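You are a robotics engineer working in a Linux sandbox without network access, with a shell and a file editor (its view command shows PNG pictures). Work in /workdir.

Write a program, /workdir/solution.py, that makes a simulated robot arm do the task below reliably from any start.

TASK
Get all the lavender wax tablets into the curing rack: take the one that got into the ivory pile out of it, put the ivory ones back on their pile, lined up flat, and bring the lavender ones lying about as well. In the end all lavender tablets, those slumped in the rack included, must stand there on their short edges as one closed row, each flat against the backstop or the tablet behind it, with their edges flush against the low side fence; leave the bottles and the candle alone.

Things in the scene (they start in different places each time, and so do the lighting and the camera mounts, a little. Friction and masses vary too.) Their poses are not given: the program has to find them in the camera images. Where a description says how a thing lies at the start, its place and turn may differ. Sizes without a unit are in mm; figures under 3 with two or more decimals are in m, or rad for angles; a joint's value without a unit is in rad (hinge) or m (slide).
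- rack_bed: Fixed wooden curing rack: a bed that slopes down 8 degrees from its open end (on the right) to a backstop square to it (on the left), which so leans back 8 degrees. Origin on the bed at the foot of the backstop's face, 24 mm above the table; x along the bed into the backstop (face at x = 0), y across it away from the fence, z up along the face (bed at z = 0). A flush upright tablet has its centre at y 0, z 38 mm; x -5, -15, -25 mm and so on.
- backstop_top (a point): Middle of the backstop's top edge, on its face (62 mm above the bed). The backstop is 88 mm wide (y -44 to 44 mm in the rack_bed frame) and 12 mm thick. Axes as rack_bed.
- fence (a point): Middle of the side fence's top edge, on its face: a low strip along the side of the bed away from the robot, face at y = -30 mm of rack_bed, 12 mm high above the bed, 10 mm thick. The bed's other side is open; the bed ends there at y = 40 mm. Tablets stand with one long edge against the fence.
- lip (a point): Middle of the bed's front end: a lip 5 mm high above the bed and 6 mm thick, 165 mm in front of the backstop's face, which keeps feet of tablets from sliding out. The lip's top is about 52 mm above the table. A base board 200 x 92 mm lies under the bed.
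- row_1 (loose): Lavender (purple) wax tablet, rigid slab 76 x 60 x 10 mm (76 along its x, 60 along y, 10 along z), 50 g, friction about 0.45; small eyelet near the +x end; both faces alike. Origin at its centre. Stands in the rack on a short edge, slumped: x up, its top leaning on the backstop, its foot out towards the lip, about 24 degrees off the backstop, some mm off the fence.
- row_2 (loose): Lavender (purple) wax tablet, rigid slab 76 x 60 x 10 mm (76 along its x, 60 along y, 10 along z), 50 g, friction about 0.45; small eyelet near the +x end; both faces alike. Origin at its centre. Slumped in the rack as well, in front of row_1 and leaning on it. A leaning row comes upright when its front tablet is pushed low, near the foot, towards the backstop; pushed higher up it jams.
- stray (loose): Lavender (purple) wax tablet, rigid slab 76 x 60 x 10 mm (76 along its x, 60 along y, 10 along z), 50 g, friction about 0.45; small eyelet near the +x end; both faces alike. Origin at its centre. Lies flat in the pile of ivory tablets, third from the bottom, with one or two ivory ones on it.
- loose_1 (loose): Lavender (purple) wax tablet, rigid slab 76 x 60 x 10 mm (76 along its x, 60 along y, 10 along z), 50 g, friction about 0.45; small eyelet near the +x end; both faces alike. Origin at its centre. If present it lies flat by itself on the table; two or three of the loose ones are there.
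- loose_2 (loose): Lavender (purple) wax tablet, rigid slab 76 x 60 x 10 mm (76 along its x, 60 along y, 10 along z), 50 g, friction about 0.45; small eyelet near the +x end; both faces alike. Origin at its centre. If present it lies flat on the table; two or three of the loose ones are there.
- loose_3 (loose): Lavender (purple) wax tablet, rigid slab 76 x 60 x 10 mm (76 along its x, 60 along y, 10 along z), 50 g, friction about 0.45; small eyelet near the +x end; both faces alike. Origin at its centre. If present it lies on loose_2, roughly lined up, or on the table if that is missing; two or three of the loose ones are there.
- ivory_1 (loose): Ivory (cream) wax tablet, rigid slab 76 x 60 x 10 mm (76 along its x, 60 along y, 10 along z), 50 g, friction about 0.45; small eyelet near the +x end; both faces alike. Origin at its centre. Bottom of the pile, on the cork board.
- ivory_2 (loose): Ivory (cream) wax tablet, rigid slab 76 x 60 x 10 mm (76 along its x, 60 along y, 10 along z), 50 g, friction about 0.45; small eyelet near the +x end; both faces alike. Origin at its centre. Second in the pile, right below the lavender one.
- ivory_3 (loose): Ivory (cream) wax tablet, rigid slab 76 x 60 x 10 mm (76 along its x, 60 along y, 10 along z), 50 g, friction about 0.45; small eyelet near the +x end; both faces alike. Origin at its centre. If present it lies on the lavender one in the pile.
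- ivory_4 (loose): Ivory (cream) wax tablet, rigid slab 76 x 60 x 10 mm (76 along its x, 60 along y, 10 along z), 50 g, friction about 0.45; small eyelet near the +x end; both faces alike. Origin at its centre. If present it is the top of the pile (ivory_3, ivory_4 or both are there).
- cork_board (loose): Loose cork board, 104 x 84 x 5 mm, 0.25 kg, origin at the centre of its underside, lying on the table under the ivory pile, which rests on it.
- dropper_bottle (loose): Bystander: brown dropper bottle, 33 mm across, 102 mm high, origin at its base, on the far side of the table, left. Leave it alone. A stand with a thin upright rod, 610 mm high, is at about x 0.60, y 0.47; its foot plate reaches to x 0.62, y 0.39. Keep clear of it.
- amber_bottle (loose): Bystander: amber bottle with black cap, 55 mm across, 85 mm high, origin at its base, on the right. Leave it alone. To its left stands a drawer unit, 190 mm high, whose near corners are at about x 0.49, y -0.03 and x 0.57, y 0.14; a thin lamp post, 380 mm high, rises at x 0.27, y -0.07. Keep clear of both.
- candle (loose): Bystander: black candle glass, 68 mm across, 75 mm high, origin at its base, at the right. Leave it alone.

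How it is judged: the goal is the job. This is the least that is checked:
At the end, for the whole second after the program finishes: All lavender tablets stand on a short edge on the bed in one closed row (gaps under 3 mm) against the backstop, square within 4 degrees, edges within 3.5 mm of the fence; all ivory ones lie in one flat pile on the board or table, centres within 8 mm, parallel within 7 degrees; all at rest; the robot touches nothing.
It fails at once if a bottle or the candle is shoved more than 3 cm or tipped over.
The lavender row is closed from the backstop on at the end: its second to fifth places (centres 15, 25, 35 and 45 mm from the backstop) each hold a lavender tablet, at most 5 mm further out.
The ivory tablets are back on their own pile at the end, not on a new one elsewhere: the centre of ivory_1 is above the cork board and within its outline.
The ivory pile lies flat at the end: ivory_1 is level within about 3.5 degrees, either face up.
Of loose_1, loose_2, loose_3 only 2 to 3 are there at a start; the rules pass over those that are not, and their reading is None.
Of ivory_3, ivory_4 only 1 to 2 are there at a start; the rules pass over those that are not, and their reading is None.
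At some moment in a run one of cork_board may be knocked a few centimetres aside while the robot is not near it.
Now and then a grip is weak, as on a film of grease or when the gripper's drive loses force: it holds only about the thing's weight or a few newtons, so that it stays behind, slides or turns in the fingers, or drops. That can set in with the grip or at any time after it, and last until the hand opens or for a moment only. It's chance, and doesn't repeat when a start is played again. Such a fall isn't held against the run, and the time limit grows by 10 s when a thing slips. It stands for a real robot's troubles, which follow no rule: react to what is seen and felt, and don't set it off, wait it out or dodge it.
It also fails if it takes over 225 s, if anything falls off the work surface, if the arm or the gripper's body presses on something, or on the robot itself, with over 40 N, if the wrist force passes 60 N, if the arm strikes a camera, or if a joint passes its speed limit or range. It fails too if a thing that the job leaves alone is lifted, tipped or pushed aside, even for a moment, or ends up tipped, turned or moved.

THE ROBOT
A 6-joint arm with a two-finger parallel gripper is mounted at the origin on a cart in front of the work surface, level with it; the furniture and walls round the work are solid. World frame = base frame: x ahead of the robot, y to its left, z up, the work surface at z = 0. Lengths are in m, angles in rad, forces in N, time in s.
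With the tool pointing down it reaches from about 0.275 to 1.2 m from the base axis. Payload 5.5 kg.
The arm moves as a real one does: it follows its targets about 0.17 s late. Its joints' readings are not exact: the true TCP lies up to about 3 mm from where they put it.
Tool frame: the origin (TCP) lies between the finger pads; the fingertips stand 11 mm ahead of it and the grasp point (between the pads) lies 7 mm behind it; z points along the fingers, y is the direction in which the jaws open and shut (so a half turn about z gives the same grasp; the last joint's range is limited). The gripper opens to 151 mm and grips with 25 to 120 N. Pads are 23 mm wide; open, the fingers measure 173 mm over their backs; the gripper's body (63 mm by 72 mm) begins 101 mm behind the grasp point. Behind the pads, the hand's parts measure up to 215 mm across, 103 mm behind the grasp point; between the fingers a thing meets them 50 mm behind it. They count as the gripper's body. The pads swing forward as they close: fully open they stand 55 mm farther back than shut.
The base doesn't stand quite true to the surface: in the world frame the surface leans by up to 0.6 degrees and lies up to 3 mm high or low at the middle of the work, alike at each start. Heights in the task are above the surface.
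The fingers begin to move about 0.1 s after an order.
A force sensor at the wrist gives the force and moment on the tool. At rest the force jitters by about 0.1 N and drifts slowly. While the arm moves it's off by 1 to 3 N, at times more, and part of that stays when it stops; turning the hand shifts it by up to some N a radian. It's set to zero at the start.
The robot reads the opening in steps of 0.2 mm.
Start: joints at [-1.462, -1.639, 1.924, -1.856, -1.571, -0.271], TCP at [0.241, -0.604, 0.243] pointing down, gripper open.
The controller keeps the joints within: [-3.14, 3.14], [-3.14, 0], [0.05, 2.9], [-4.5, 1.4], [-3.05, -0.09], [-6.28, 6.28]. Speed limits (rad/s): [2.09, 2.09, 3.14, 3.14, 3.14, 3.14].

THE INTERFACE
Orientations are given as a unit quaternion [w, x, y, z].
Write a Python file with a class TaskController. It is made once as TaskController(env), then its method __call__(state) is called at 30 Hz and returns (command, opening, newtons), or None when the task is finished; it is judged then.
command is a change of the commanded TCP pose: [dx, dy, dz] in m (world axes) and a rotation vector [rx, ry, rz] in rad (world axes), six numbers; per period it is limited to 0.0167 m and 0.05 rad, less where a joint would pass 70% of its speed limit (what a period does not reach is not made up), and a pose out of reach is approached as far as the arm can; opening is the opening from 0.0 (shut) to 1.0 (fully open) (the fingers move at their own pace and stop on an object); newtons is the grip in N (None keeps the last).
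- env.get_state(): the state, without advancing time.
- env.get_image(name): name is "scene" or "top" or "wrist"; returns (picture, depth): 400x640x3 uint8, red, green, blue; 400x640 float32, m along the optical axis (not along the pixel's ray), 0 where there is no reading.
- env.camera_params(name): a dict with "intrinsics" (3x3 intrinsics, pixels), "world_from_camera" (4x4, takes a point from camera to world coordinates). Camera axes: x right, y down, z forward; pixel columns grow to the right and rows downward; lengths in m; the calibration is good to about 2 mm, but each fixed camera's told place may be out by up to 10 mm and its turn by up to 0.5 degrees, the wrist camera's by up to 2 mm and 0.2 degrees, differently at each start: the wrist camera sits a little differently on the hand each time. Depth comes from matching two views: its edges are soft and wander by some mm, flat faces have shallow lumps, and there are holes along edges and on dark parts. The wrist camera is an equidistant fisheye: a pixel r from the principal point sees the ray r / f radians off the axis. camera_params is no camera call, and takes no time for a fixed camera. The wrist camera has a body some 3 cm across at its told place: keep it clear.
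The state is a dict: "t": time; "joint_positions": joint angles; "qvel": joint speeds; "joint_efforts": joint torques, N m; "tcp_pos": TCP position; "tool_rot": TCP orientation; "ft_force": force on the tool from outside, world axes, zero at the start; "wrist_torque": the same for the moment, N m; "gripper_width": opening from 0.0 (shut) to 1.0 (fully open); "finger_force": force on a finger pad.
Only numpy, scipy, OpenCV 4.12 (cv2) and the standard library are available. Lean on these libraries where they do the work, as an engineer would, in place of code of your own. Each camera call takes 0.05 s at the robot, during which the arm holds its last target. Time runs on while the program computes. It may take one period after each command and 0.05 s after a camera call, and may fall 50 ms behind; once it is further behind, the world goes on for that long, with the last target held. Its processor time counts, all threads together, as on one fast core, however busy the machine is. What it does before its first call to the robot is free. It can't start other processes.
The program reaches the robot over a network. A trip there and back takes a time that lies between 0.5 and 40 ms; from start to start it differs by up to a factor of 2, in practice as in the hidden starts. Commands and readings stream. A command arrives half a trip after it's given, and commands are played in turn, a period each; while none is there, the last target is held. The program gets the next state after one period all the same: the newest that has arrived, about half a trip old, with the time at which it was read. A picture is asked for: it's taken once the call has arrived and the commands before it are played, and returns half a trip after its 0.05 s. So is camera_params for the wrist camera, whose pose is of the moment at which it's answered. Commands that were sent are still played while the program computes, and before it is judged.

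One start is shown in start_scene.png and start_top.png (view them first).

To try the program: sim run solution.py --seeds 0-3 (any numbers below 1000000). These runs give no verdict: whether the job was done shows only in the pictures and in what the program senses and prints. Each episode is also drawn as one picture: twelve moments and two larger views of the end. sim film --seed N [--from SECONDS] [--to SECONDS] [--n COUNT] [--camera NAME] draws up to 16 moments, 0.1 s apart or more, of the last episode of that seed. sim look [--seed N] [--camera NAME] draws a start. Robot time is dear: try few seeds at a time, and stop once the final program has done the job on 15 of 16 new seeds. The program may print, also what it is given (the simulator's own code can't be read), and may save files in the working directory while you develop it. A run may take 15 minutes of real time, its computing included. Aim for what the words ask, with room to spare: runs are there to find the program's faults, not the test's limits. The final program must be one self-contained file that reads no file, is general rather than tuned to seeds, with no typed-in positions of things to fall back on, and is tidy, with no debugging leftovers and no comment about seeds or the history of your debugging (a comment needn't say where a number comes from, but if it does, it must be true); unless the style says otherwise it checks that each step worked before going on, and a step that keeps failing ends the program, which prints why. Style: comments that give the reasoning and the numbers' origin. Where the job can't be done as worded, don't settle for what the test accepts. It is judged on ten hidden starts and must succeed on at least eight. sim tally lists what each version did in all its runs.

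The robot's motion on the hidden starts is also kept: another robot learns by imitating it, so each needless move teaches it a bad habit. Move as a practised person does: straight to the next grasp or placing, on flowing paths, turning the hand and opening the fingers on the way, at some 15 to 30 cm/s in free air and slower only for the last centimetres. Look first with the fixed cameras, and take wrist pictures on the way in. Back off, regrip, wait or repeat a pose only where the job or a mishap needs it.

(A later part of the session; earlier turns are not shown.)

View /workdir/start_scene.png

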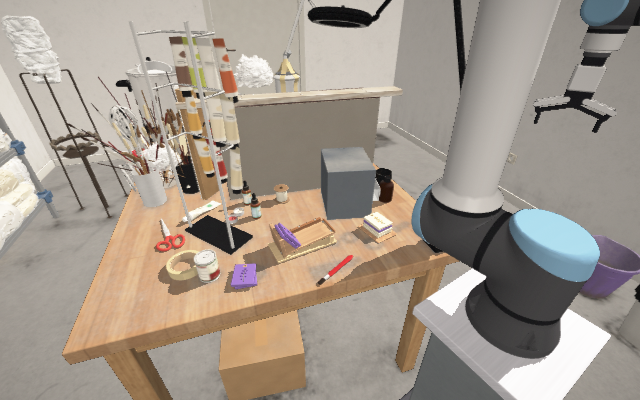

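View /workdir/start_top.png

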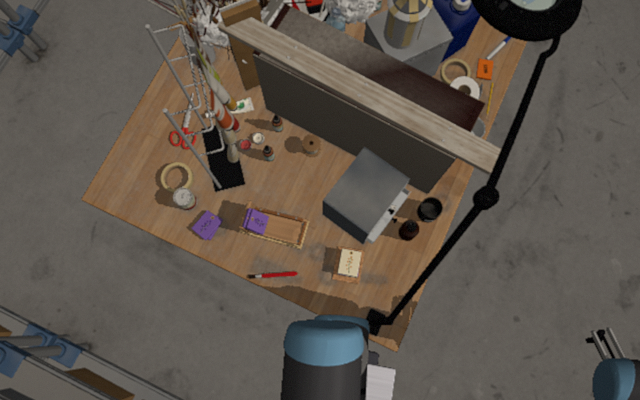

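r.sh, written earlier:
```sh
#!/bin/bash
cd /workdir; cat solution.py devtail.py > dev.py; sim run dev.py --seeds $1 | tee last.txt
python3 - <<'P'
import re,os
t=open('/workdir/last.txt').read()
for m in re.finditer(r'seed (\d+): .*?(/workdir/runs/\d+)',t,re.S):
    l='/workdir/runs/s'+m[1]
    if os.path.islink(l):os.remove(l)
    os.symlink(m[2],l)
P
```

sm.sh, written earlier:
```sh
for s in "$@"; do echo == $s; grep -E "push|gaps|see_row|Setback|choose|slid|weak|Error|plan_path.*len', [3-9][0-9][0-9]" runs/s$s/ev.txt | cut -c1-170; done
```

```bash
cd /workdir && sed -n 1,560p solution.py
```

```bash
cd /workdir && sed -n 560,1080p solution.py
```

```bash
cd /workdir && sed -n 1080,1700p solution.py
```

```bash
cd /workdir && ls; cat devtail.py r.sh sm.sh ed.py vw.py replay.py; sim tally
```

View /workdir/start_scene.png

View /workdir/start_top.png

```text
"""Rack the lavender wax tablets and restore the ivory pile.

A tablet lying flat has to turn 82 degrees to stand in the rack. The lamp post and
the shelving behind the robot leave the hand only some 20 degrees of tilt at the rack,
so each tablet is taken across its width with the hand tilted one way, and leant on
the slumped row with the hand tilted the other way. One push at the foot then brings
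the whole row upright, and a finger nudges what is off the fence against it.

The pile is too hemmed in for a steep hand. The stray is lifted off together with
the ivory tablets on it and set down on a free spot; those go straight back, and the
stray is racked like the others.

Downward contact is stiff (measured: about 50 N/mm), so heights come from the wrist
camera and things are let go about 1 mm above their place. Sideways the arm gives
(6 to 8 N/mm), so the pushes end by feel.

Lengths are in m and angles in rad; a pose is a 4x4 matrix.
"""
from collections import namedtuple
from dataclasses import dataclass

import cv2
import numpy as np
from scipy.interpolate import BSpline
from scipy.optimize import minimize
from scipy.spatial.transform import Rotation

MM = 0.001
DEG = np.pi / 180
PERIOD = 1 / 30
UP = np.array([0.0, 0.0, 1.0])

# Sizes from the task description.
LENGTH, WIDTH, THICK = 76 * MM, 60 * MM, 10 * MM
BOARD_THICK = 5 * MM
BELOW_STRAY, SLUMPED = 2, 2
BED_SLOPE, BED_HEIGHT = 8 * DEG, 24 * MM
FULL_OPENING, HALF_PAD = 151 * MM, 11.5 * MM


class Setback(Exception):
    """A step did not work; the scene is looked over and the job goes on."""


# ---------------------------------------------------------------- geometry

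def frame(position=(0, 0, 0), rotvec=(0, 0, 0)):
    pose = np.eye(4)
    pose[:3, :3] = cv2.Rodrigues(np.array(rotvec, float))[0]
    pose[:3, 3] = position
    return pose


def shifted(pose, offset):
    moved = pose.copy()
    moved[..., :3, 3] += offset
    return moved


def to_world(pose, points):
    return points @ pose[:3, :3].T + pose[:3, 3]


def to_local(pose, points):
    return (points - pose[:3, 3]) @ pose[:3, :3]


def unit(vectors):
    return vectors / (np.linalg.norm(vectors, axis=-1, keepdims=True) + 1e-12)


def frame_on(position, normal, along=(1, 0, 0)):
    """The pose with z along `normal` and x as near to `along` as can be."""
    y = unit(np.cross(normal, along))
    pose = frame(position)
    pose[:3, :3] = np.column_stack([np.cross(y, normal), y, normal])
    return pose


def angle_between(a, b):
    cosine = (np.sum(a[..., :3, :3] * b[..., :3, :3], axis=(-1, -2)) - 1) / 2
    return np.arccos(np.clip(cosine, -1, 1))


Box = namedtuple("Box", "pose half")


def box_in(pose, low, high):
    low, high = np.array(low, float), np.array(high, float)
    return Box(pose @ frame((low + high) / 2), (high - low) / 2)


def block(a, b, depth, height):
    """An upright block whose face runs from a to b, solid to the left of that line."""
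    dx, dy = np.subtract(b, a)
    return box_in(frame((*a, 0), UP * np.arctan2(dy, dx)),
                  (0, 0, -0.05), (np.hypot(dx, dy), depth, height))


def bar(a, b, radius):
    span = np.subtract(b, a)
    return box_in(frame_on(a, unit(span)), (-radius, -radius, 0),
                  (radius, radius, np.linalg.norm(span)))


def gap_to(boxes, points):
    """Signed distance from each point to the nearest of the boxes."""
    columns = np.ascontiguousarray(points.reshape(-1, 3).T, np.float32)
    nearest = np.full(columns.shape[1], 1.0, np.float32)
    for pose, half in boxes:
        axes = pose[:3, :3].T
        over = np.abs(np.float32(axes) @ columns - np.float32(axes @ pose[:3, 3])[:, None])
        over -= np.float32(half)[:, None]
        inside = np.minimum(over.max(axis=0), 0)
        np.maximum(over, 0, out=over)
        np.minimum(nearest, np.sqrt((over * over).sum(axis=0)) + inside, out=nearest)
    return nearest.reshape(points.shape[:-1])


# The furniture of the work cell. Drawer unit, stand and lamp post are from the task
# description; their depths, the back wall, the lamp's slanted arm and the shelving
# behind the robot (which the elbow can reach) were measured with the depth cameras.
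DRAWERS = block((0.572, 0.141), (0.487, -0.033), 0.23, 0.19)
STAND = block((0.583, 0.490), (0.622, 0.385), 0.25, 0.61)
BACK_WALL = block((0.880, 0.400), (0.660, -0.270), 0.30, 0.39)
SHELVING = block((-0.271, 0.062), (0.016, 1.135), 0.40, 0.68)
LAMP_POST = bar((0.273, -0.071, 0), (0.273, -0.071, 0.38), 0.009)
LAMP_ARM = [bar((0.275, -0.075, 0.38), (0.480, -0.143, 0.79), 0.010),
            bar((0.460, -0.135, 0.79), (0.780, -0.260, 0.65), 0.020)]
# The slanted arm together with all that lies beyond it, as seen from the work.
PAST_LAMP = [box_in(frame_on((0.275, -0.075, 0.38), unit(np.array([0.205, -0.068, 0.41])), (0.315, 0.949, 0)),
                    (-0.3, -0.05, 0), (0.01, 0.05, 0.46))]
FURNITURE = [DRAWERS, STAND, BACK_WALL, LAMP_POST]


# ---------------------------------------------------------------- the robot's shape

POINTING_DOWN = frame(rotvec=(np.pi, 0, 0))
# UR10e link lengths; the last runs from the wrist's centre to the TCP.
SHOULDER, UPPER_ARM, FOREARM, WRIST_SIDE, WRIST_DROP, WRIST_TO_TCP = (
    0.181, 0.613, 0.571, 0.174, 0.120, 0.3885)
JOINT_SPEEDS = np.array([2.09, 2.09, 3.14, 3.14, 3.14])


def to_poses(states):
    """Paths are planned in states: position, tilt about x and y, and unwrapped yaw."""
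    flat = states.reshape(-1, 6)
    tilt = Rotation.from_rotvec(flat[:, 3:] * [1, 1, 0]).as_matrix()
    cos, sin = np.cos(flat[:, 5, None]), np.sin(flat[:, 5, None])
    poses = np.tile(np.eye(4), (len(flat), 1, 1))
    poses[:, :3, 0] = cos * tilt[:, :, 0] + sin * tilt[:, :, 1]
    poses[:, :3, 1] = sin * tilt[:, :, 0] - cos * tilt[:, :, 1]
    poses[:, :3, 2] = -tilt[:, :, 2]
    poses[:, :3, 3] = flat[:, :3]
    return poses.reshape(*states.shape[:-1], 4, 4)


def to_state(pose, near_yaw):
    back = -pose[:3, 2]
    tilt = unit(np.cross(UP, back)) * np.arccos(np.clip(back[2], -1, 1))
    x = frame(rotvec=-tilt)[:3, :3] @ pose[:3, 0]
    yaw = near_yaw + (np.arctan2(x[1], x[0]) - near_yaw + np.pi) % (2 * np.pi) - np.pi
    if abs(yaw) > 5.2:  # The last joint is about the first minus the yaw, and ends at 6.28.
        yaw -= 2 * np.pi * np.sign(yaw)
    return np.array([*pose[:3, 3], *tilt[:2], yaw])


def arm_at(poses):
    """Inverse kinematics: the first five joints, spheres that cover the arm, their
    radii, and whether each pose is well inside the joints' ranges."""
    tool = poses[:, :3, 2]
    wrist3 = poses[:, :3, 3] - WRIST_TO_TCP * tool
    radius = np.maximum(np.hypot(wrist3[:, 0], wrist3[:, 1]), WRIST_SIDE)
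    pan = np.arctan2(wrist3[:, 1], wrist3[:, 0]) - np.arcsin(WRIST_SIDE / radius)
    out = np.column_stack([np.cos(pan), np.sin(pan), 0 * pan])
    side = np.column_stack([-np.sin(pan), np.cos(pan), 0 * pan])
    bend = -np.arccos(np.clip((tool * side).sum(1), -1, 1))
    pitch = np.arctan2(-(tool * out).sum(1), -tool[:, 2]) - np.pi / 2
    drop = -np.sin(pitch)[:, None] * out - np.cos(pitch)[:, None] * UP
    wrist2 = wrist3 - WRIST_DROP * drop
    wrist1 = wrist2 - WRIST_SIDE * side
    x, z = (wrist1 * out).sum(1), wrist1[:, 2] - SHOULDER
    fold = np.arccos(np.clip((x * x + z * z - UPPER_ARM ** 2 - FOREARM ** 2)
                             / (2 * UPPER_ARM * FOREARM), -1, 1))
    lift = -np.arctan2(z, x) - np.arctan2(FOREARM * np.sin(fold),
                                          UPPER_ARM + FOREARM * np.cos(fold))
    upper = np.cos(lift)[:, None] * out - np.sin(lift)[:, None] * UP
    elbow = SHOULDER * UP + UPPER_ARM * upper
    fore = (wrist1 - elbow) / FOREARM
    links = [(elbow + 0.176 * side, -0.20 * upper, 0.062, 5),
             (elbow + 0.050 * side, 0.09 * side, 0.060, 3),
             (elbow + 0.039 * side, 0.12 * fore, 0.046, 3),
             (wrist1 + 0.039 * side, -0.25 * fore, 0.046, 5),
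             (wrist1 + 0.009 * side, 0.16 * side, 0.048, 6),
             (wrist2 - 0.030 * drop, 0.16 * drop, 0.048, 6),
             (wrist3 + 0.040 * tool, 0.08 * tool, 0.048, 3)]
    centres = np.concatenate([start[:, None] + np.linspace(0, 1, n)[:, None] * span[:, None]
                              for start, span, _, n in links], axis=1)
    radii = np.concatenate([[r] * n for _, _, r, n in links])
    # Folding the elbow by at most 2.62 keeps the wrist 0.3 m from the shoulder.
    reachable = (radius > 0.25) & (fold > 0.35) & (fold < 2.62) & (bend > -2.8) & (bend < -0.35)
    return np.column_stack([pan, lift, fold, pitch - lift - fold, bend]), centres, radii, reachable


def tip_ahead(opening):
    """How far the fingertips stand ahead of the TCP. They swing on 80 mm links, which
    gives the task's 11 mm when shut and 55 mm less when fully open."""
    return 11 * MM - 80 * MM + np.sqrt((80 * MM) ** 2 - (opening / 2 + 0.5 * MM) ** 2)


def hand_spheres(opening):
    """Rows of x, y, z, radius in the tool frame: the fingers, and the rest of the hand."""
    y, z = opening / 2 / MM, tip_ahead(opening) / MM
    finger = [(x, y + dy, z, 0) for x in (-12, 0, 12) for dy in (0, 10)]
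    finger += [(x, y + 5, z - dz, 5.5) for x in (-7.5, 7.5) for dz in (10, 24)]
    finger += [(0, y + 12, z - 45, 12)]
    knuckle, pivot = np.array([0, y + 19, z - 64, 17]), np.array([0, 20, -130, 22])
    rest = list(np.linspace(knuckle, pivot, 4)) + [(0, 10, -dz, 35) for dz in (165, 200, 235)]
    camera = [(81, 9, -211, 24), (55, 5, -228, 24)]
    finger, rest = (np.vstack([half, np.multiply(half, [1, -1, 1, 1])]) for half in (finger, rest))
    return finger * MM, np.vstack([rest, camera]) * MM


def face_points(columns, rows, inset):
    """A grid over a tablet's middle plane."""
    x, y = np.meshgrid(np.linspace(-1, 1, columns) * (LENGTH / 2 - inset),
                       np.linspace(-1, 1, rows) * (WIDTH / 2 - inset))
    return np.column_stack([x.ravel(), y.ravel(), 0 * x.ravel()])


@dataclass
class Load:
    """Tablets in the hand; `pose` is that of the top one in the tool frame."""
    pose: np.ndarray
    count: int
    lavender: bool

    @property
    def span(self):
        return WIDTH if abs(self.pose[1, 1]) > 0.7 else LENGTH

    def spheres(self):
        lowest = face_points(4, 3, THICK / 2) - UP * THICK * (self.count - 1)
        return np.column_stack([to_world(self.pose, lowest), np.full(len(lowest), THICK / 2)])


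# ---------------------------------------------------------------- planning

# (Least, wanted) room for the fingers and their load, the rest of the hand, and the arm.
ROOM_AT_WORK = np.array([(0.2, 1), (4, 18), (7, 30)]) * MM
ROOM_ON_WAY = np.array([(3, 18), (4, 22), (6, 28)]) * MM
BLOCKED = 100.0
SPEED, TURN_RATE, RAMP = 0.28, 1.3, 0.4


def crowding(poses, opening, boxes, load=None, room=ROOM_AT_WORK, margin=0.0, over_lamp=False):
    """What each pose costs for being near things, in seconds of detour worth taking to
    avoid it; BLOCKED or more if it has less than the least room plus `margin`.

    The lamp's slanted arm hangs over one end of the table, and the wrist cannot reach a
    pile there without getting into it. The task bars only the post, so the slanted arm
    merely has a price, except on the swing `over_lamp` from the start."""
    _, arm, arm_radii, reachable = arm_at(poses)
    fingers, rest = hand_spheres(opening)
    if load is not None:
        fingers = np.vstack([fingers, load.spheres()])
    spheres = np.vstack([fingers, rest])
    hand = (poses[:, :3, :3] @ spheres[:, :3].T + poses[:, :3, 3:]).transpose(0, 2, 1)
    furniture = FURNITURE + (LAMP_ARM if over_lamp else [])
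    hand_gaps = gap_to(boxes + furniture, hand) - spheres[:, 3]
    gaps = np.column_stack([hand_gaps[:, :len(fingers)].min(1), hand_gaps[:, len(fingers):].min(1),
                            (gap_to(furniture + [SHELVING], arm) - arm_radii).min(1)])
    lack = np.maximum(room[:, 1] + np.outer(margin, [1, 1, 0.5]) - gaps, 0) / (room[:, 1] - room[:, 0])
    cost = 1.5 * (lack ** 2).sum(1) + BLOCKED * ((lack > 1).any(1) | ~reachable)
    if not over_lamp:
        cost += np.clip(1 - (gap_to(PAST_LAMP, arm) - arm_radii).min(1) / (15 * MM), 0, 1.5)
    return cost


def spline_basis(count, samples):
    knots = np.r_[[0] * 3, np.linspace(0, 1, count - 2), [1] * 3]
    return BSpline(knots, np.eye(count), 3)(samples)


def step_times(states):
    """Seconds from state to state at full speed."""
    steps = np.diff(states, axis=-2) / np.repeat([SPEED, TURN_RATE], 3)
    return np.linalg.norm(steps, axis=-1)


def plan_path(head, tail, cost_of, rng):
    """A cubic spline from the control states `head` to those of `tail`, by two free ones
    that are found by the cross-entropy method. A head or tail of four states fixes the
    first or last span: the way out of a grasp or into it, checked when that is chosen."""
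    count = len(head) + 2 + len(tail)
    span = 1 / (count - 3)
    straight = np.linspace(head[-1], tail[0], 4)[1:3]
    distance = np.linalg.norm(tail[0][:3] - head[-1][:3])
    duration = step_times(np.array([head[-1], tail[0]]))[0]
    free_part = span * (len(head) > 1), 1 - span * (len(tail) > 1)
    sparse = spline_basis(count, np.linspace(*free_part, int(np.clip(8 + 16 * duration, 12, 60))))
    dense = spline_basis(count, np.linspace(*free_part, 200))

    def judge(vias, basis=sparse):
        ends = [np.broadcast_to(end, (len(vias), *np.shape(end))) for end in (head, tail)]
        paths = basis @ np.concatenate([ends[0], vias, ends[1]], axis=1)
        # At speed the lagging arm cuts corners, so away from the ends it needs more room.
        from_ends = np.minimum(*(np.linalg.norm(paths[..., :3] - paths[:, [end], :3], axis=-1) for end in (0, -1)))
        margin = np.clip(0.15 * (from_ends - 0.03), 0, 9 * MM)
        cost = cost_of(to_poses(paths).reshape(-1, 4, 4), margin.ravel()).reshape(len(vias), -1)
        return step_times(paths).sum(1) + cost.mean(1) + 0.5 * cost.max(1), cost

    lifts = np.r_[0, np.geomspace(0.01, 0.05 + 0.9 * distance, 9)]
    vias = straight + lifts[:, None, None] * np.r_[UP, 0, 0, 0]
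    scores, costs = judge(vias)
    spread = np.tile([0.03, 0.03, 0.02, 0.12, 0.12, 0.15], (2, 1)) * np.clip(duration, 0.4, 2)
    for generation in range(14):
        order = np.argsort(scores)[:6]
        vias, scores, costs = vias[order], scores[order], costs[order]
        excess = costs[0].max() - max(costs[0][0], costs[0][-1])
        if generation >= 5 or (excess < 0.15 and costs[0].max() < BLOCKED):
            blocked = judge(vias[:1], dense)[1][0] >= BLOCKED
            # A hand that is hemmed in to begin with may still leave.
            if not blocked[min(blocked.argmin(), 40):].any():
                return spline_basis(count, np.linspace(0, 1, 160)) @ np.vstack([head, vias[0], tail])
            scores[0] += BLOCKED / 4
        # Most of the noise is common to both free states, which keeps the bow simple.
        noise = rng.normal(size=(24, 1, 6)) + 0.6 * rng.normal(size=(24, 2, 6))
        trial = vias[:3].mean(0) + spread * noise * (1 if scores[0] > BLOCKED / 2 else 0.75 ** generation)
        vias, scores, costs = (np.concatenate(pair) for pair in
                               zip((vias, scores, costs), (trial, *judge(trial))))
    raise Setback("found no free path")


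def timed(path, gentle_start=False, gentle_end=False):
    """One state per period along the path, within the limits on speed and acceleration."""
    joints = arm_at(to_poses(path))[0]
    steps = np.maximum(step_times(path), (np.abs(np.diff(joints, axis=0)) / JOINT_SPEEDS).max(1) / 0.5)
    steps = np.maximum(steps, 1e-6)
    velocity = np.diff(path[:, :3], axis=0) / steps[:, None]
    swerve = np.linalg.norm(np.diff(velocity, axis=0), axis=1) / steps[1:]
    pace = np.r_[0, np.minimum(1, np.sqrt(1.2 / (swerve + 1e-9))), 0]  # At most 1.2 m/s^2 in bends.
    along = np.r_[0, np.cumsum(steps)]
    if gentle_start:
        pace = np.minimum(pace, 0.15 + 6 * along)
    if gentle_end:
        pace = np.minimum(pace, 0.06 + 4.5 * (along[-1] - along))
    for i in range(len(steps)):
        pace[i + 1] = min(pace[i + 1], np.sqrt(pace[i] ** 2 + 2 * steps[i] / RAMP))
    for i in reversed(range(len(steps))):
        pace[i] = min(pace[i], np.sqrt(pace[i + 1] ** 2 + 2 * steps[i] / RAMP))
    times = np.r_[0, np.cumsum(2 * steps / (pace[1:] + pace[:-1]))]
    ticks = np.linspace(0, times[-1], int(times[-1] / PERIOD) + 2)[1:]
    return np.column_stack([np.interp(ticks, times, column) for column in path.T])


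# ---------------------------------------------------------------- seeing

class View:
    """One picture, with each pixel's point in the world and the colour cues."""

    def __init__(self, picture, camera, intrinsics, rays, fisheye):
        rgb, self.depth = picture
        self.camera, self.intrinsics, self.fisheye = camera, intrinsics, fisheye
        self.points = cv2.transform(rays * self.depth[..., None], np.float32(camera[:3]))
        # Ratios of the channels hardly change in a shadow; the 8 tames noise in the dark.
        self.shade = cv2.LUT(rgb, np.log(np.arange(256, dtype=np.float32) + 8))
        red, green, blue = cv2.split(self.shade)
        self.redness = red - green
        self.bright = green > np.log(45)
        self.lavender = (np.minimum(red, blue) - green > 0.11) & (blue > np.log(45))

    @staticmethod
    def rays(intrinsics, fisheye):
        """Each pixel's ray at a depth of 1."""
        rows, columns = np.mgrid[:400, :640]
        x = (columns - intrinsics[0, 2]) / intrinsics[0, 0]
        y = (rows - intrinsics[1, 2]) / intrinsics[1, 1]
        radius = np.hypot(x, y) + 1e-9
        scale = np.tan(radius) / radius if fisheye else 1
        return np.float32(np.dstack([x * scale, y * scale, np.ones_like(x)]))

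    def project(self, points):
        """Pixel columns, pixel rows and depths of a 2-D array of world points."""
        x, y, z = np.moveaxis(to_local(self.camera, points), -1, 0)
        radius = np.hypot(x, y) + 1e-9
        scale = np.arctan2(radius, z) / radius if self.fisheye else 1 / z
        (fx, _, cx), (_, fy, cy) = self.intrinsics[:2]
        return np.float32(cx + fx * x * scale), np.float32(cy + fy * y * scale), z

    def sound(self):
        """The pixels whose depth is not smeared by a step nearby."""
        kernel = np.ones((3, 3), np.uint8)
        highest = cv2.dilate(self.depth, kernel)
        lowest = cv2.erode(np.where(self.depth > 0, self.depth, highest), kernel)
        return (self.depth > 0) & (highest - lowest < 0.02 * self.depth)


def thinned(points, most):
    return points[::max(1, len(points) // most)]


def find_plane(points, rng, tolerance=2 * MM, allowed=None):
    """The pose of the plane with the most points (RANSAC), or None."""
    points = np.float64(thinned(points, 800))
    if len(points) < 60:
        return None
    a, b, c = points[rng.integers(len(points), size=(3, 120))]
    normals = unit(np.cross(b - a, c - a))
    near = np.abs(points @ normals.T - (a * normals).sum(1)) < tolerance
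    votes = near.sum(0) * (np.linalg.norm(normals, axis=1) > 0.5)
    if allowed is not None:
        votes = votes * allowed(normals)
    if votes.max() < 40:
        return None
    inliers = points[near[:, votes.argmax()]]
    for _ in range(3):
        centre = inliers.mean(0)
        axes = np.linalg.eigh(np.cov(inliers.T))[1].T
        inliers = points[np.abs((points - centre) @ axes[0]) < tolerance]
    return frame_on(centre, axes[0] * np.copysign(1, axes[0][2]), axes[2])


def fit_face(view, mask, plane):
    """Fit a tablet's face to the masked pixels on a plane. Returns the tablet's pose and
    the shares of the face that the picture confirms and contradicts."""
    if to_local(plane, view.camera[:3, 3])[2] < 0:
        plane = plane @ POINTING_DOWN
    reach = 84  # The plane is sampled at 1 mm.
    y, x = np.mgrid[-reach:reach + 1, -reach:reach + 1] * MM
    u, v, depth = view.project(to_world(plane, np.dstack([x, y, 0 * x])))
    seen = cv2.remap(view.depth, u, v, cv2.INTER_NEAREST)
    coloured = cv2.remap(np.uint8(mask), u, v, cv2.INTER_NEAREST) > 0
    on = coloured & ((np.abs(seen - depth) < 3.5 * MM) | (seen == 0))
    off = ~on & (seen > depth - 6 * MM)  # Anything nearer merely hides the plane.
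    evidence = cv2.GaussianBlur(np.float32(on) - np.float32(off), (0, 0), 1.5)

    coarse, best = np.ascontiguousarray(evidence[::2, ::2]), (-np.inf,)
    for degrees in range(0, 180, 6):
        turn = cv2.getRotationMatrix2D((reach / 2, reach / 2), degrees, 1)
        turned = cv2.warpAffine(coarse, turn, coarse.shape)
        # Counting the rim against a fit keeps it off two tablets that lie side by side.
        inner, outer = (cv2.boxFilter(turned, -1, size, normalize=False, borderType=cv2.BORDER_CONSTANT)
                        for size in ((37, 29), (43, 35)))
        _, score, _, place = cv2.minMaxLoc(1.3 * inner - 0.3 * outer)
        if score > best[0]:
            best = (score, *(2 * cv2.invertAffineTransform(turn) @ (*place, 1)), degrees)

    grid = np.float32(face_points(38, 30, MM)[None, :, :2] / MM)

    def sampled(image, fit):
        cos, sin = np.cos(fit[2] * DEG), np.sin(fit[2] * DEG)
        places = cv2.transform(grid, np.array([[cos, -sin, fit[0]], [sin, cos, fit[1]]]))
        return float(cv2.remap(image, places, None, cv2.INTER_LINEAR).mean())

    start = np.array(best[1:])
    fit = minimize(lambda fit: -sampled(evidence, fit), start, method="Nelder-Mead",
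                   options={"initial_simplex": start + 2 * np.eye(4, 3), "xatol": 0.1, "maxfev": 120}).x
    pose = plane @ frame(((fit[0] - reach) * MM, (fit[1] - reach) * MM, -THICK / 2), UP * fit[2] * DEG)
    return pose, sampled(np.float32(on), fit), sampled(np.float32(off), fit)


def find_tablets(view, mask, rng, least_seen):
    """Poses of the tablets of whose face at least the share `least_seen` shows in the mask."""
    count, labels, stats, _ = cv2.connectedComponentsWithStats(np.uint8(mask))
    found = []
    for label in 1 + np.flatnonzero(stats[1:count, cv2.CC_STAT_AREA] > 300):
        left, top, width, height = stats[label, :4]
        window = np.s_[top:top + height, left:left + width]
        points = view.points[window][(labels[window] == label) & (view.depth[window] > 0)]
        for _ in range(4):
            plane = find_plane(points, rng)
            if plane is None:
                break
            local = to_local(plane, points)
            on_plane = np.abs(local[:, 2]) < 3 * MM
            cells = np.int32(local[on_plane, :2] / (4 * MM) + 100) @ [1, 200]
            if len(np.unique(cells)) * (4 * MM) ** 2 < least_seen * LENGTH * WIDTH:
                break
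            pose, on, off = fit_face(view, mask, plane)
            if on > least_seen and off < 0.16:
                if all(np.linalg.norm(pose[:3, 3] - other[:3, 3]) > 8 * MM for other in found):
                    found.append(pose)
                points = points[gap_to([Box(pose, np.array([LENGTH, WIDTH, THICK]) / 2)], points) > 4 * MM]
            else:
                points = points[~on_plane]
    return found


def outline(box, eye):
    """The edges of a box that are seen against the background: (start, end, outward)."""
    eye = to_local(box.pose, eye)
    edges = []
    for along in range(3):
        for signs in ((1, 1), (1, -1), (-1, 1), (-1, -1)):
            corner = np.insert(signs, along, 0)
            if np.count_nonzero(corner * eye > box.half) == 1:
                ends = (corner + np.outer([-0.9, 0.9], np.eye(3)[along])) * box.half
                edges.append((*to_world(box.pose, ends), box.pose[:3, :3] @ corner))
    return edges


def fit_edges(view, signal, pose, edges, reach, least_step, doubt, usable=None):
    """Move `pose` so that `edges` (in the world) fall where `signal` steps down outwards.
    `doubt` is how far it may be off along and about its own axes. Returns the new pose
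    and the number of edge points that agree with it."""
    points, normals = [], []
    for start, end, outward in edges:
        row = np.linspace(start, end, 3 + int(np.linalg.norm(end - start) / (2.5 * MM)))
        normal = unit(np.cross(end - start, row - view.camera[:3, 3]))
        points.append(row)
        normals.append(normal * np.sign(normal @ outward)[:, None])
    points, normals = np.vstack(points), np.vstack(normals)
    offsets = np.arange(-reach, reach, 0.1 * MM)
    u, v, depth = view.project(points[:, None] + offsets[:, None] * normals[:, None])
    profile = cv2.remap(signal, u, v, cv2.INTER_LINEAR, borderMode=cv2.BORDER_REPLICATE)
    profile = cv2.GaussianBlur(profile, (0, 1), 4, borderType=cv2.BORDER_REPLICATE)
    step = profile[:, :-20] - profile[:, 20:]
    good = step.max(1) > least_step
    if usable is not None:
        seen = cv2.remap(view.depth, u, v, cv2.INTER_NEAREST)
        covered = ((seen > 0) & (seen < depth - 20 * MM)) | (cv2.remap(np.uint8(usable), u, v, cv2.INTER_NEAREST) == 0)
        good &= ~covered.any(1)
    # The step's place is the middle of its peak, taken above 70 % of the peak's height.
    peak = np.maximum(step - 0.7 * step.max(1, keepdims=True), 0) + 1e-12
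    measured = (peak @ offsets[10:-10] / peak.sum(1))[good]
    arms, directions = to_local(pose, points[good]), normals[good] @ pose[:3, :3]
    rows = np.hstack([directions, np.cross(arms, directions)]) * doubt
    change, noise = np.zeros(6), 0.4 * MM
    for softness in (8, 4, 2, 1, 1, 1):
        weights = 1 / (1 + ((measured - rows @ change) / (softness * noise)) ** 2) / noise ** 2
        change = np.linalg.solve(rows.T * weights @ rows + np.eye(6), rows.T * weights @ measured)
    agreeing = np.count_nonzero(np.abs(measured - rows @ change) < 2 * noise)
    return pose @ frame(*np.split(change * doubt, 2)), agreeing


# Edges of the fully open hand's +y half in the tool frame, in mm: start, end and outward
# direction. Measured in the mean of 30 wrist pictures, with x set so that a tablet stays
# put in the world while the hand turns above it.
HAND_EDGES = np.array([[(12.3, 83.3, -52), (12.3, 83.3, -74), (0, 1, 0)],
                       [(9.3, 74.5, -46), (-4.7, 74.5, -46), (0, -1, 0)],
                       [(12.3, 79, -47), (12.3, 81.5, -47), (0, 0, 1)],
                       [(12.3, 50, -95), (12.3, 31, -101), (0, 0, 1)],
                       [(17.3, 1, -125), (17.3, 5, -125), (0, 0, 1)]]) * MM


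def calibrate_mount(view, tool):
    """The correction to the wrist camera's told pose (in the camera's frame) that puts
    the open fingers where the picture shows them."""
    edges = np.concatenate([HAND_EDGES, HAND_EDGES * [1, -1, 1]])
    darkness = -np.exp(view.shade[..., 1])
    told = moved = view.camera
    for reach in (6 * MM, 2.5 * MM):
        hand = moved @ np.linalg.inv(told) @ tool
        in_world = [(*to_world(hand, edge[:2]), hand[:3, :3] @ edge[2]) for edge in edges]
        moved, agreeing = fit_edges(view, darkness, moved, in_world, reach, 12,
                                    np.repeat([1.5 * MM, 0.12 * DEG], 3))
    return np.linalg.inv(moved) @ told if agreeing > 40 else np.eye(4)
```

```text

# ---------------------------------------------------------------- the scene

# The rack's parts in its own frame as (low corner, high corner). The fence's length and
# the lip's width were measured in wrist pictures; the rest is from the task description.
FENCE = np.array([(-156, -40, 0), (-1, -30, 12)]) * MM
LIP = np.array([(-169, -33, 0), (-163, 40, 5)]) * MM
BED = np.array([(-170, -43, -50), (12, 41, 0)]) * MM
BACKSTOP = np.array([(0, -44, -24), (12, 44, 62)]) * MM
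BASE = np.array([(-176, -48, -24), (28, 48, -14)]) * MM  # Level with the table.
# The part of the table that is searched: what the arm can work on between the furniture.
WORK_LOW, WORK_HIGH = np.array([0.27, -0.24]), np.array([0.82, 0.68])
CELL = 5 * MM


def leaning(lean, foot=(0, 0, 0)):
    """A tablet's pose in the rack's frame, x towards its foot and z towards the lip,
    given its lean and the middle of its foot's rear edge."""
    normal, down = np.array([-np.cos(lean), 0, np.sin(lean)]), -np.array([np.sin(lean), 0, np.cos(lean)])
    return frame_on(foot + normal * THICK / 2 - down * LENGTH / 2, normal, down)


def raster(points):
    """Which cells of the work area hold one of the points."""
    shape = np.int32((WORK_HIGH - WORK_LOW) / CELL) + 1
    cells = np.int32((points[:, :2] - WORK_LOW) / CELL)
    image = np.zeros(shape[::-1], np.uint8)
    image[cells[:, 1], cells[:, 0]] = 1
    return image


@dataclass(eq=False)
class Stack:
    """One tablet, or several lying flat on each other, known by the top one."""
    pose: np.ndarray
    lavender: bool
    level: int
    on_stray: bool = False  # Ivory that was lifted off the pile with the stray under it.

    @property
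    def centre(self):
        return self.pose[:3, 3]

    def lowered(self, count):
        return self.pose @ frame(-UP * THICK * count)

    def box(self, without=0, spread=2 * MM):
        half = np.array([LENGTH / 2 + spread, WIDTH / 2 + spread, 0])
        return box_in(self.pose, -half - UP * THICK * (self.level - 0.5), half + UP * THICK * (0.5 - without))


class Scene:
    """What is known of the table and the things on it."""

    def __init__(self, rng):
        self.rng = rng
        self.table = frame((0.5, 0.2, 0))
        self.table_redness = None
        self.rack = None
        self.row_lean, self.row_front = None, None  # The front face: its lean, and x where it meets the bed.
        self.pile = None
        self.pile_cleared = False
        self.loose = []
        self.clutter = []
        self.bare = None

    # --- as obstacles

    def rack_boxes(self):
        parts = [box_in(self.rack, *part) for part in (FENCE, LIP, BED, BACKSTOP)]
        return parts + [box_in(self.rack @ frame(rotvec=(0, -BED_SLOPE, 0)), *BASE)]

    def row_front_pose(self):
        lean = self.row_lean
        return leaning(lean, (self.row_front + THICK / np.cos(lean), 0, 0))

    def row_boxes(self):
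        front = box_in(self.rack @ self.row_front_pose(), np.array([-38, -34, -25]) * MM,
                       np.array([38, 38, 5]) * MM)
        top = min(self.row_front + LENGTH * np.tan(self.row_lean) + 3 * MM, -THICK)
        return [front, box_in(self.rack, (top, -32 * MM, 0), (THICK, 38 * MM, LENGTH))]

    def boxes(self, taking=None, count=0, row=True):
        """Everything on the table but the top `count` tablets of the stack `taking`."""
        boxes = [box_in(self.table, (-1, -1, -0.1), (1, 1, 0))] + self.rack_boxes() + self.clutter
        for stack in self.loose + [self.pile]:
            if stack is not taking:
                boxes.append(stack.box())
            elif stack.level > count:
                boxes.append(stack.box(without=count))
        return boxes + [self.board_box()] + (self.row_boxes() if row else [])

    def board_box(self):
        """The board under the pile, with 8 mm to spare because only the pile is located."""
        top = -THICK * (self.pile.level - 0.5)
        return box_in(self.pile.pose, (-0.060, -0.050, top - BOARD_THICK), (0.060, 0.050, top))

    def free_spots(self):
        """Points of the table with room for a tablet and the fingers."""
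        room = cv2.distanceTransform(self.bare, cv2.DIST_L2, 5) * CELL
        rows, columns = np.nonzero(room[::3, ::3] > 0.06)
        spots = np.column_stack([WORK_LOW + 3 * CELL * np.column_stack([columns, rows]), 0 * rows])
        spots[:, 2] -= self.height(spots)
        others = [stack.box() for stack in self.loose] + [self.pile.box(spread=0.05)]
        return spots[gap_to(others, spots) > 0.065]

    # --- from pictures

    def height(self, points):
        normal = np.float32(self.table[:3, 2])
        return points @ normal - np.float32(self.table[:3, 3] @ normal)

    def work_area(self, view):
        """The pixels that show the work area; nearer than 0.17 m is the hand itself."""
        inside = cv2.inRange(view.points, (*WORK_LOW, -0.03), (*WORK_HIGH, 0.14)) > 0
        return inside & (view.depth > 0.17)

    def see_table(self, view):
        low = self.work_area(view) & (view.points[..., 2] < 0.012)
        points = thinned(view.points[low], 8000)
        plane = find_plane(points, self.rng)
        if plane is None:
            raise Setback("the table is not in the picture")
        points = np.float64(points[np.abs(to_local(plane, points)[:, 2]) < 2.5 * MM])
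        normal = np.linalg.eigh(np.cov(points.T))[1][:, 0]
        self.table = frame_on(points.mean(0), normal * np.sign(normal[2]))
        self.table_redness = np.median(view.redness[low])

    def see_table_near(self, view, place):
        """The joints' errors change with the pose, so the table's height is taken anew."""
        points = view.points[::3, ::3].reshape(-1, 3)
        heights = self.height(points)[np.linalg.norm(points[:, :2] - place[:2], axis=1) < 0.12]
        heights = heights[np.abs(heights) < 3 * MM]
        if len(heights) > 200:
            self.table = shifted(self.table, UP * np.median(heights))

    def find_rack(self, view):
        """The bed is the one surface at its height that slopes by 8 degrees towards +y."""
        heights = self.height(view.points)
        mask = self.work_area(view) & ~view.lavender & (heights > 0.027) & (heights < 0.049)
        plane = find_plane(view.points[mask], self.rng, allowed=lambda normals: np.abs(
            normals[:, 1] / (normals[:, 2] + 1e-9) - np.tan(BED_SLOPE)) < 0.04)
        if plane is None:
            raise Setback("the rack is not in the picture")
        mask &= np.abs(to_local(plane, view.points)[..., 2]) < 2.5 * MM
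        mask = cv2.morphologyEx(np.uint8(mask), cv2.MORPH_OPEN, np.ones((3, 3), np.uint8))
        _, labels, stats, _ = cv2.connectedComponentsWithStats(mask)
        bed = view.points[labels == 1 + stats[1:, cv2.CC_STAT_AREA].argmax()]
        yaw = ((cv2.minAreaRect(bed[:, :2] / MM)[2] - 45) % 90 + 45) * DEG
        rack = frame_on(bed.mean(0), self.table[:3, 2], (np.cos(yaw), np.sin(yaw), 0))
        rack = rack @ frame(rotvec=(0, BED_SLOPE, 0))
        self.rack = rack @ frame(((self.height(rack[:3, 3]) - BED_HEIGHT) / np.sin(BED_SLOPE),
                                  np.percentile(to_local(rack, bed)[:, 1], 98) - 39 * MM, 0))
        if not self.see_rack(view, (9 * MM, 5 * MM, 3 * MM)):
            raise Setback("the rack's fence and lip are not where its bed says")

    def see_rack(self, view, reaches=(6.5 * MM, 3 * MM)):
        """Refine the rack's pose: sideways by the fence and lip, which are redder than the
        wood round them, and in height by the bed's depth."""
        rack = self.rack
        usable = view.bright & ~view.lavender
        for reach in reaches:
            edges = [edge for part in (FENCE, LIP) for edge in outline(box_in(rack, *part), view.camera[:3, 3])
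                     if np.linalg.norm(edge[1] - edge[0]) > 0.03]
            rack, agreeing = fit_edges(view, view.redness, rack, edges, reach, 0.07,
                                       np.array([reach, reach, 0, 0, 0, reach / 0.15]), usable)
            if agreeing < 35:
                return False
            rack = frame_on(rack[:3, 3], self.table[:3, 2], rack[:3, 0]) @ frame(rotvec=(0, BED_SLOPE, 0))
            x, y, z = to_local(rack, view.points[::2, ::2][usable[::2, ::2]]).T
            bed = z[(x > -0.155) & (x < -0.03) & (y > -0.022) & (y < 0.033) & (np.abs(z) < 3 * MM)]
            if len(bed) > 80:
                rack = rack @ frame(UP * np.median(bed))
        self.rack = rack
        return True

    def see_row(self, view, mask):
        """Measure the row's front face. False if too little of it shows."""
        points = to_local(self.rack, view.points[mask & (view.depth > 0)])
        x, y, z = points.T
        points = points[(x > LIP[1, 0]) & (x < 0) & (np.abs(y) < 0.036) & (z > 0.008) & (z < 0.066)]
        plane = find_plane(points, self.rng, allowed=lambda normals: (
            (np.abs(normals[:, 0]) > 0.55) & (np.abs(normals[:, 1]) < 0.25)))
        if plane is None:
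            return False
        on_face = points[np.abs(to_local(plane, points)[:, 2]) < 3 * MM]
        if np.ptp(np.percentile(on_face[:, 2], (3, 97))) < 0.025:
            return False
        slope, self.row_front = np.polyfit(on_face[:, 2], on_face[:, 0], 1)
        self.row_lean = np.arctan(slope)
        return True

    def row_count(self):
        """The tablets that fit between the front face and the backstop's top edge."""
        depth = -(self.row_front + BACKSTOP[1, 2] * np.tan(self.row_lean)) * np.cos(self.row_lean)
        return int(depth / THICK + 0.3)

    def fence_gaps(self, view):
        """How far each tablet of the upright row stands off the fence, by the end of its
        top edge on the open side."""
        across = np.arange(20, 50, 0.2) * MM
        x, y = np.meshgrid(-THICK * (np.arange(self.row_count()) + 0.5), across, indexing="ij")
        u, v, _ = view.project(to_world(self.rack, np.dstack([x, y, np.full_like(x, LENGTH - MM)])))
        shown = cv2.remap(np.float32(view.lavender), u, v, cv2.INTER_LINEAR) > 0.5
        return across[shown.argmin(axis=1)] - WIDTH / 2

    def coloured(self, view, lavender):
        """The pixels of a tablet's colour. Ivory is far less red than the table, but so are
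        grey things and parts of the rack; their shape has to rule those out."""
        if lavender:
            return view.lavender
        mask = (view.redness < self.table_redness - 0.13) & view.bright & ~view.lavender
        # Closing fills the sprig, the dots and the eyelet on the face.
        return cv2.morphologyEx(np.uint8(mask), cv2.MORPH_CLOSE, np.ones((7, 7), np.uint8)) > 0

    def tablet_mask(self, view, lavender, near=None):
        """The pixels that may show tablets lying about, or those round the point `near`."""
        mask = self.coloured(view, lavender) & self.work_area(view)
        if near is not None:
            mask &= cv2.inRange(view.points, tuple(near - 0.11), tuple(near + 0.11)) > 0
        if not lavender:
            points = view.points[mask]
            mask[mask] = ((self.height(points) > 6.5 * MM) & (gap_to(self.rack_boxes(), points) > 3 * MM)
                          & (gap_to([DRAWERS, BACK_WALL], points) > 10 * MM))
        return mask

    def in_row(self, pose):
        local = np.linalg.inv(self.rack) @ pose
        x, y, z = local[:3, 3]
        return (-0.14 < x < 0 and abs(y) < 0.016 and z < 0.043
                and abs(local[2, 0]) > np.cos(50 * DEG) and abs(local[1, 1]) > np.cos(15 * DEG))

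    def stacks_in(self, view, least_seen, near=None, colours=(True, False)):
        stacks = []
        for lavender in colours:
            mask = self.tablet_mask(view, lavender, near)
            for pose in find_tablets(view, mask, self.rng, least_seen):
                level = 1
                if pose[:3, 2] @ self.table[:3, 2] > np.cos(3 * DEG):
                    pose = frame_on(pose[:3, 3], self.table[:3, 2], pose[:3, 0])
                    level = max(1, int(self.height(pose[:3, 3]) / THICK + 0.75))
                if not (lavender and self.in_row(pose)):
                    stacks.append(Stack(pose, lavender, level))
        return stacks

    def on_board(self, stack):
        """The board lifts the pile by half a tablet, which tells it from other stacks."""
        lift = self.height(stack.centre) - THICK * (stack.level - 0.5)
        return stack.level >= BELOW_STRAY and abs(lift - BOARD_THICK) < 2.5 * MM

    def set_pile(self, stack):
        self.pile = stack
        self.pile_cleared |= stack.level == BELOW_STRAY

    def survey(self, view):
        """Find everything anew in a picture from above."""
        stacks = self.stacks_in(view, 0.7)
        piles = [stack for stack in stacks if self.on_board(stack)
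                 and gap_to(self.rack_boxes(), stack.centre) > 0.02]
        if piles:
            self.set_pile(max(piles, key=lambda stack: stack.level))
        elif self.pile is None:
            raise Setback("the ivory pile is not in the picture")
        self.loose = [stack for stack in stacks if stack not in piles]
        mask = self.tablet_mask(view, True)
        mask[mask] = gap_to([stack.box() for stack in self.loose], view.points[mask]) > 2 * MM
        if not self.see_row(view, mask) and self.row_lean is None:
            raise Setback("the row is not in the picture")

    def outside_row(self):
        return (not self.pile_cleared) + sum(stack.level for stack in self.loose if stack.lavender)

    def counts(self):
        """The numbers of lavender and of ivory tablets that are accounted for."""
        ivory = self.pile.level - (not self.pile_cleared) + sum(
            stack.level for stack in self.loose if not stack.lavender)
        return self.row_count() + self.outside_row(), ivory

    def guess_stack(self, view, lavender):
        """Take the largest unexplained patch of a colour for a tablet, to be looked at closely."""
        mask = self.tablet_mask(view, lavender)
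        known = self.boxes()[1 + len(self.rack_boxes()):] + FURNITURE
        mask[mask] = gap_to(known, view.points[mask]) > 5 * MM
        count, labels, stats, _ = cv2.connectedComponentsWithStats(np.uint8(mask))
        if count > 1 and stats[1:, cv2.CC_STAT_AREA].max() > 120:
            points = np.float64(view.points[labels == 1 + stats[1:, cv2.CC_STAT_AREA].argmax()])
            along = np.linalg.eigh(np.cov(points[:, :2].T))[1][:, 1]
            centre = np.median(points, axis=0) - UP * THICK / 2
            self.loose.append(Stack(frame_on(centre, self.table[:3, 2], (*along, 0)), lavender, 1))

    def see_load(self, view, tool, load):
        """The load as it now sits in the hand, or None if it cannot be made out."""
        centre = to_world(tool, load.pose[:3, 3])
        mask = self.coloured(view, load.lavender)
        points = view.points[mask & (view.depth > 0.15) & (view.depth < 0.27)]
        points = points[(np.linalg.norm(points - centre, axis=1) < 0.045)
                        & (np.abs(to_local(tool, points)[:, 1]) < load.span / 2)]
        plane = find_plane(points, self.rng)
        if plane is None:
            return None
        pose, on, off = fit_face(view, mask, plane)
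        if on < 0.5 or off > 0.2:
            return None
        pose = np.linalg.inv(tool) @ pose
        if pose[:3, 0] @ load.pose[:3, 0] < 0:
            pose = pose @ frame(rotvec=UP * np.pi)
        # Flat pads centre and square what they hold better than the picture can tell.
        jaw = 1 if load.span == WIDTH else 0
        if abs(pose[1, jaw]) > np.cos(5 * DEG) and abs(pose[1, 3]) < 3 * MM:
            normal = unit(pose[:3, 2] * [1, 0, 1])
            along = pose[:3, 0] * ([1, 0, 1] if jaw else [0, 1, 0])
            pose = frame_on(pose[:3, 3] * [1, 0, 1], normal, along)
        return Load(pose, load.count, load.lavender)

    def see_clutter(self, view, lowest, doubt):
        """Boxes round whatever else stands higher than `lowest`; `doubt` is how far off the
        picture's points may be."""
        points = view.points[self.work_area(view) & view.sound() & ~view.lavender]
        points = points[self.height(points) > lowest]
        points = points[gap_to(self.boxes()[1:] + FURNITURE, points) > doubt + 8 * MM]
        heights = self.height(points)
        found = []
        for layer in (heights < 0.03, heights >= 0.03):
            cells = np.int32((points[layer, :2] - WORK_LOW) / CELL)
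            labels = cv2.connectedComponents(cv2.dilate(raster(points[layer]), np.ones((3, 3), np.uint8)))[1]
            labels = labels[cells[:, 1], cells[:, 0]]
            for label in np.flatnonzero(np.bincount(labels) > 15):
                part = points[layer][labels == label]
                centre, size, degrees = cv2.minAreaRect(part[:, :2] / MM)
                half = np.array(size) * MM / 2 + doubt
                found.append(box_in(frame((*np.multiply(centre, MM), 0), UP * degrees * DEG),
                                    (*-half, -0.02), (*half, part[:, 2].max() + doubt)))
        self.clutter = self.clutter + found

    def see_bare_table(self, view):
        """The table's cells that are bare, or will be once the loose tablets are gone."""
        points = view.points[self.work_area(view)]
        points = points[(np.abs(self.height(points)) < 3.5 * MM)
                        | (gap_to([stack.box() for stack in self.loose], points) < 6 * MM)]
        self.bare = cv2.morphologyEx(raster(points), cv2.MORPH_CLOSE, np.ones((3, 3), np.uint8))
        self.bare[[0, -1]] = self.bare[:, [0, -1]] = 0


# ---------------------------------------------------------------- choosing poses

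GRIP = 40.0
FINGER_ROOM = 8 * MM  # Beside a tablet, on the way in and out.
SQUEEZE = 8 * MM  # Ordered short of a tablet's span; an empty hand then swings only 1 mm further forward.
TIP_ABOVE = 2 * MM  # The pads' lowest corner above the underside of what they take.
DROP = 1.2 * MM
LOOK_BACK = 50 * MM
HALF_TURN = frame(rotvec=UP * np.pi)


def backed(poses, distance):
    return shifted(poses, -distance * poses[..., :3, 2])


def grasp_on(count, turn, tilt, shift=0.0):
    """The tool's pose in the top tablet's frame for taking `count` tablets. The camera
    looks from the side `turn`; a positive tilt leans the hand away from that side."""
    span = WIDTH if abs(np.cos(turn)) > 0.5 else LENGTH
    # A tilted pad overlaps the edge with one corner; 13 mm * sin puts that at the middle.
    tip = (shift + 13 * MM * np.sin(tilt), 0, THICK * (0.5 - count) + TIP_ABOVE + HALF_PAD * abs(np.sin(tilt)))
    return (frame(rotvec=UP * turn) @ frame(tip, (0, -tilt, 0)) @ POINTING_DOWN
            @ frame(-UP * tip_ahead(span - 2 * MM)))


def move_time(start, poses):
    return np.hypot(np.linalg.norm(poses[..., :3, 3] - start[..., :3, 3], axis=-1) / SPEED,
                    angle_between(start, poses) / TURN_RATE)


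def approach_cost(poses, opening, boxes, load=None, back=LOOK_BACK):
    """The crowding of poses and of the straight way into them."""
    stages = np.concatenate([backed(poses, distance) for distance in (0, back / 2, back)])
    return crowding(stages, opening, boxes, load).reshape(3, -1).max(0)


def rack_places(scene, load):
    """Tool poses that lean the load on the row, 0.7 mm off the fence, and their costs."""
    held = load.pose if load.pose[0, 0] + load.pose[2, 0] > 0 else load.pose @ HALF_TURN
    leans = np.arange(14, 36, 3) * DEG
    # Both ends of the rear face stay 0.8 mm in front of the row.
    overhang = np.maximum(LENGTH * (np.sin(leans) - np.cos(leans) * np.tan(scene.row_lean)), 0)
    feet = scene.row_front - overhang - 0.8 * MM
    tablets = np.array([leaning(lean, (foot, 0.7 * MM, DROP)) for lean, foot in zip(leans, feet)])
    poses = scene.rack @ tablets @ np.linalg.inv(held)
    boxes = scene.clutter + [scene.pile.box(spread=0.03), box_in(scene.rack, *BACKSTOP)]
    cost = approach_cost(poses, WIDTH + 2 * FINGER_ROOM, boxes + scene.rack_boxes()[:2], back=45 * MM)
    # The slumped row's own lean is known to stand, and to come upright when pushed.
    return poses, cost + 0.5 * ((leans - 24 * DEG) / (5 * DEG)) ** 2


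def pile_places(scene, load):
    """Tool poses that lay the load on the pile, lined up with it, and their costs."""
    top = shifted(scene.pile.lowered(-load.count), UP * DROP)
    poses = np.array([top, top @ HALF_TURN]) @ np.linalg.inv(load.pose)
    return poses, approach_cost(poses, load.span + 2 * FINGER_ROOM, scene.boxes(), back=35 * MM)


def table_places(scene, load, start, stray_under):
    """Tool poses that lay the load on a free spot, and their costs. A lavender tablet
    is so laid that a steep hand can take it from there to the rack."""
    spots = scene.free_spots()
    if not len(spots):
        raise Setback("there is no free spot on the table")
    order = np.argsort(np.linalg.norm(spots - start[:3, 3], axis=1))
    spots = spots[thinned(order[:40], 10)]
    boxes = scene.boxes()
    flat = np.array([frame_on(spot, scene.table[:3, 2], (np.cos(yaw), np.sin(yaw), 0))
                     for spot in spots for yaw in np.arange(0, 360, 30) * DEG])
    later = 0
    if load.lavender or stray_under:
        steep = shifted(flat, UP * THICK / 2) @ grasp_on(1, 0, 40 * DEG)
        at_rack = scene.rack @ leaning(24 * DEG) @ grasp_on(1, 0, 40 * DEG)
        later = (approach_cost(steep, WIDTH + 2 * FINGER_ROOM, boxes) + move_time(at_rack, steep)).reshape(-1, 2, 6)
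        later = np.tile(np.minimum(later.min(1), BLOCKED / 4), 2).ravel()
    # A tablet held too steeply to be laid flat is let go on one edge, and falls flat.
    corners = face_points(2, 2, 0) - UP * THICK * (load.count - 0.5)
    for pitch in np.array([0, 25, -25, 50, -50]) * DEG:
        tipped = frame(rotvec=load.pose[1, :3] * pitch)
        tipped[2, 3] = DROP - to_world(tipped, corners)[:, 2].min()
        poses = flat @ tipped @ np.linalg.inv(load.pose)
        cost = approach_cost(poses, load.span + 2 * FINGER_ROOM, boxes, back=35 * MM) + later
        if cost.min() < BLOCKED:
            break
    return poses, cost + move_time(start, poses) * (2 if stray_under else 1)


def choose_grasp(scene, stack, count, start, onward_cost):
    """The best tool pose for taking the top `count` tablets, and the load it gives.
    `onward_cost(load, pose)` prices putting that load where it has to go."""
    boxes = scene.boxes(stack, count)
    tilts = np.arange(-30, 31 if count > 1 else 51, 5) * DEG
    options = []
    for span, turns in ((WIDTH, (0, np.pi)), (LENGTH, (np.pi / 2, -np.pi / 2))):
        choices = [(turn, tilt, shift) for turn in turns for tilt in tilts for shift in (0, 0.012, -0.012)]
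        poses = stack.pose @ np.array([grasp_on(count, *choice) for choice in choices])
        _, tilt, shift = np.transpose(choices)
        cost = np.max([approach_cost(poses, span + 2 * FINGER_ROOM + 3 * MM, boxes),
                       crowding(poses, span, boxes),
                       crowding(shifted(poses, UP * 30 * MM), span, boxes)], axis=0)
        # Off-centre and steep grips hold less well.
        cost += move_time(start, poses) + 80 * np.abs(shift) + 0.8 * tilt ** 2
        options += [(c, pose) for c, pose in zip(cost, poses) if c < BLOCKED]
    best = (np.inf, None, None)
    for cost, pose in sorted(options, key=lambda option: option[0]):
        if cost >= best[0]:
            break
        load = Load(np.linalg.inv(pose) @ stack.pose, count, stack.lavender)
        best = min(best, (cost + onward_cost(load, pose), pose, load), key=lambda option: option[0])
    if best[1] is None:
        raise Setback("no grasp is free")
    return best[1:]


def share_in_sight(poses, target, load):
    """How much of the target tablet's face the wrist camera sees past the load."""
    eye = np.array([81, 9, -211]) * MM
    points = to_world(target, face_points(5, 4, 4 * MM))
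    rays = (points - poses[:, None, :3, 3]) @ poses[:, :3, :3] - eye
    # The picture's top edge and the fingertips bound the free part of the view.
    slope = -rays[..., 0] / rays[..., 2]
    free = (slope > -0.22) & (slope < 0.31) & (np.abs(rays[..., 1]) < 0.7 * rays[..., 2])
    for level in (0.5, 0.5 - load.count):
        origin, along = to_local(load.pose, eye), rays @ load.pose[:3, :3]
        cross = origin + along * ((level * THICK - origin[2]) / along[..., 2:])
        free &= (np.abs(cross[..., 0]) > LENGTH / 2) | (np.abs(cross[..., 1]) > WIDTH / 2)
    return free.mean(1)


def look_past_load(scene, place, load, start):
    """A pose on the way to the pile from which it can be seen in spite of the load."""
    offsets = [(reach * np.cos(bearing), reach * np.sin(bearing), height) for reach in (0.05, 0.075, 0.1)
               for bearing in np.arange(0, 360, 30) * DEG for height in (0.03, 0.05)]
    upright = shifted(frame_on((0, 0, 0), -UP, place[:3, 0]), place[:3, 3])
    poses = np.array([shifted(pose, offset) for pose in (place, upright) for offset in offsets])
    boxes = scene.boxes() + [scene.pile.box(spread=0.04)]
    seen = share_in_sight(poses, scene.pile.pose, load)
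    cost = (crowding(poses, load.span, boxes, load, ROOM_ON_WAY) + move_time(start, poses)
            + move_time(place, poses) + 8 * np.maximum(0.85 - seen, 0))
    return cheapest(poses, cost, "the pile cannot be looked at")


def cheapest(poses, costs, complaint):
    if costs.min() >= BLOCKED:
        raise Setback(complaint)
    return poses[costs.argmin()]


def rack_tool(scene, tip, lean, opening):
    """The tool with its fingertips' middle at `tip` in the rack's frame, the jaws across
    the bed, and the hand leaning by `lean` towards the lip, where the camera is."""
    return (scene.rack @ frame(tip, (0, -lean, 0)) @ HALF_TURN @ POINTING_DOWN
            @ frame(-UP * tip_ahead(opening)))


# ---------------------------------------------------------------- moving

class Robot:
    """The arm, hand and cameras. Its generators yield once per control period."""

    def __init__(self, env, state, rng):
        self.env, self.state, self.rng = env, state, rng
        self.goal = to_state(self.tool, state["joint_positions"][0] - state["joint_positions"][5])
        self.opening = FULL_OPENING
        self.load = None
        self.way_out = None  # The straight offset with which the next move must begin.
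        self.forces = []
        self.rays = {}
        self.mount = np.eye(4)

    @property
    def tool(self):
        rotation = Rotation.from_quat(self.state["tool_rot"], scalar_first=True)
        return frame(self.state["tcp_pos"], rotation.as_rotvec())

    @property
    def target(self):
        return to_poses(self.goal)
```

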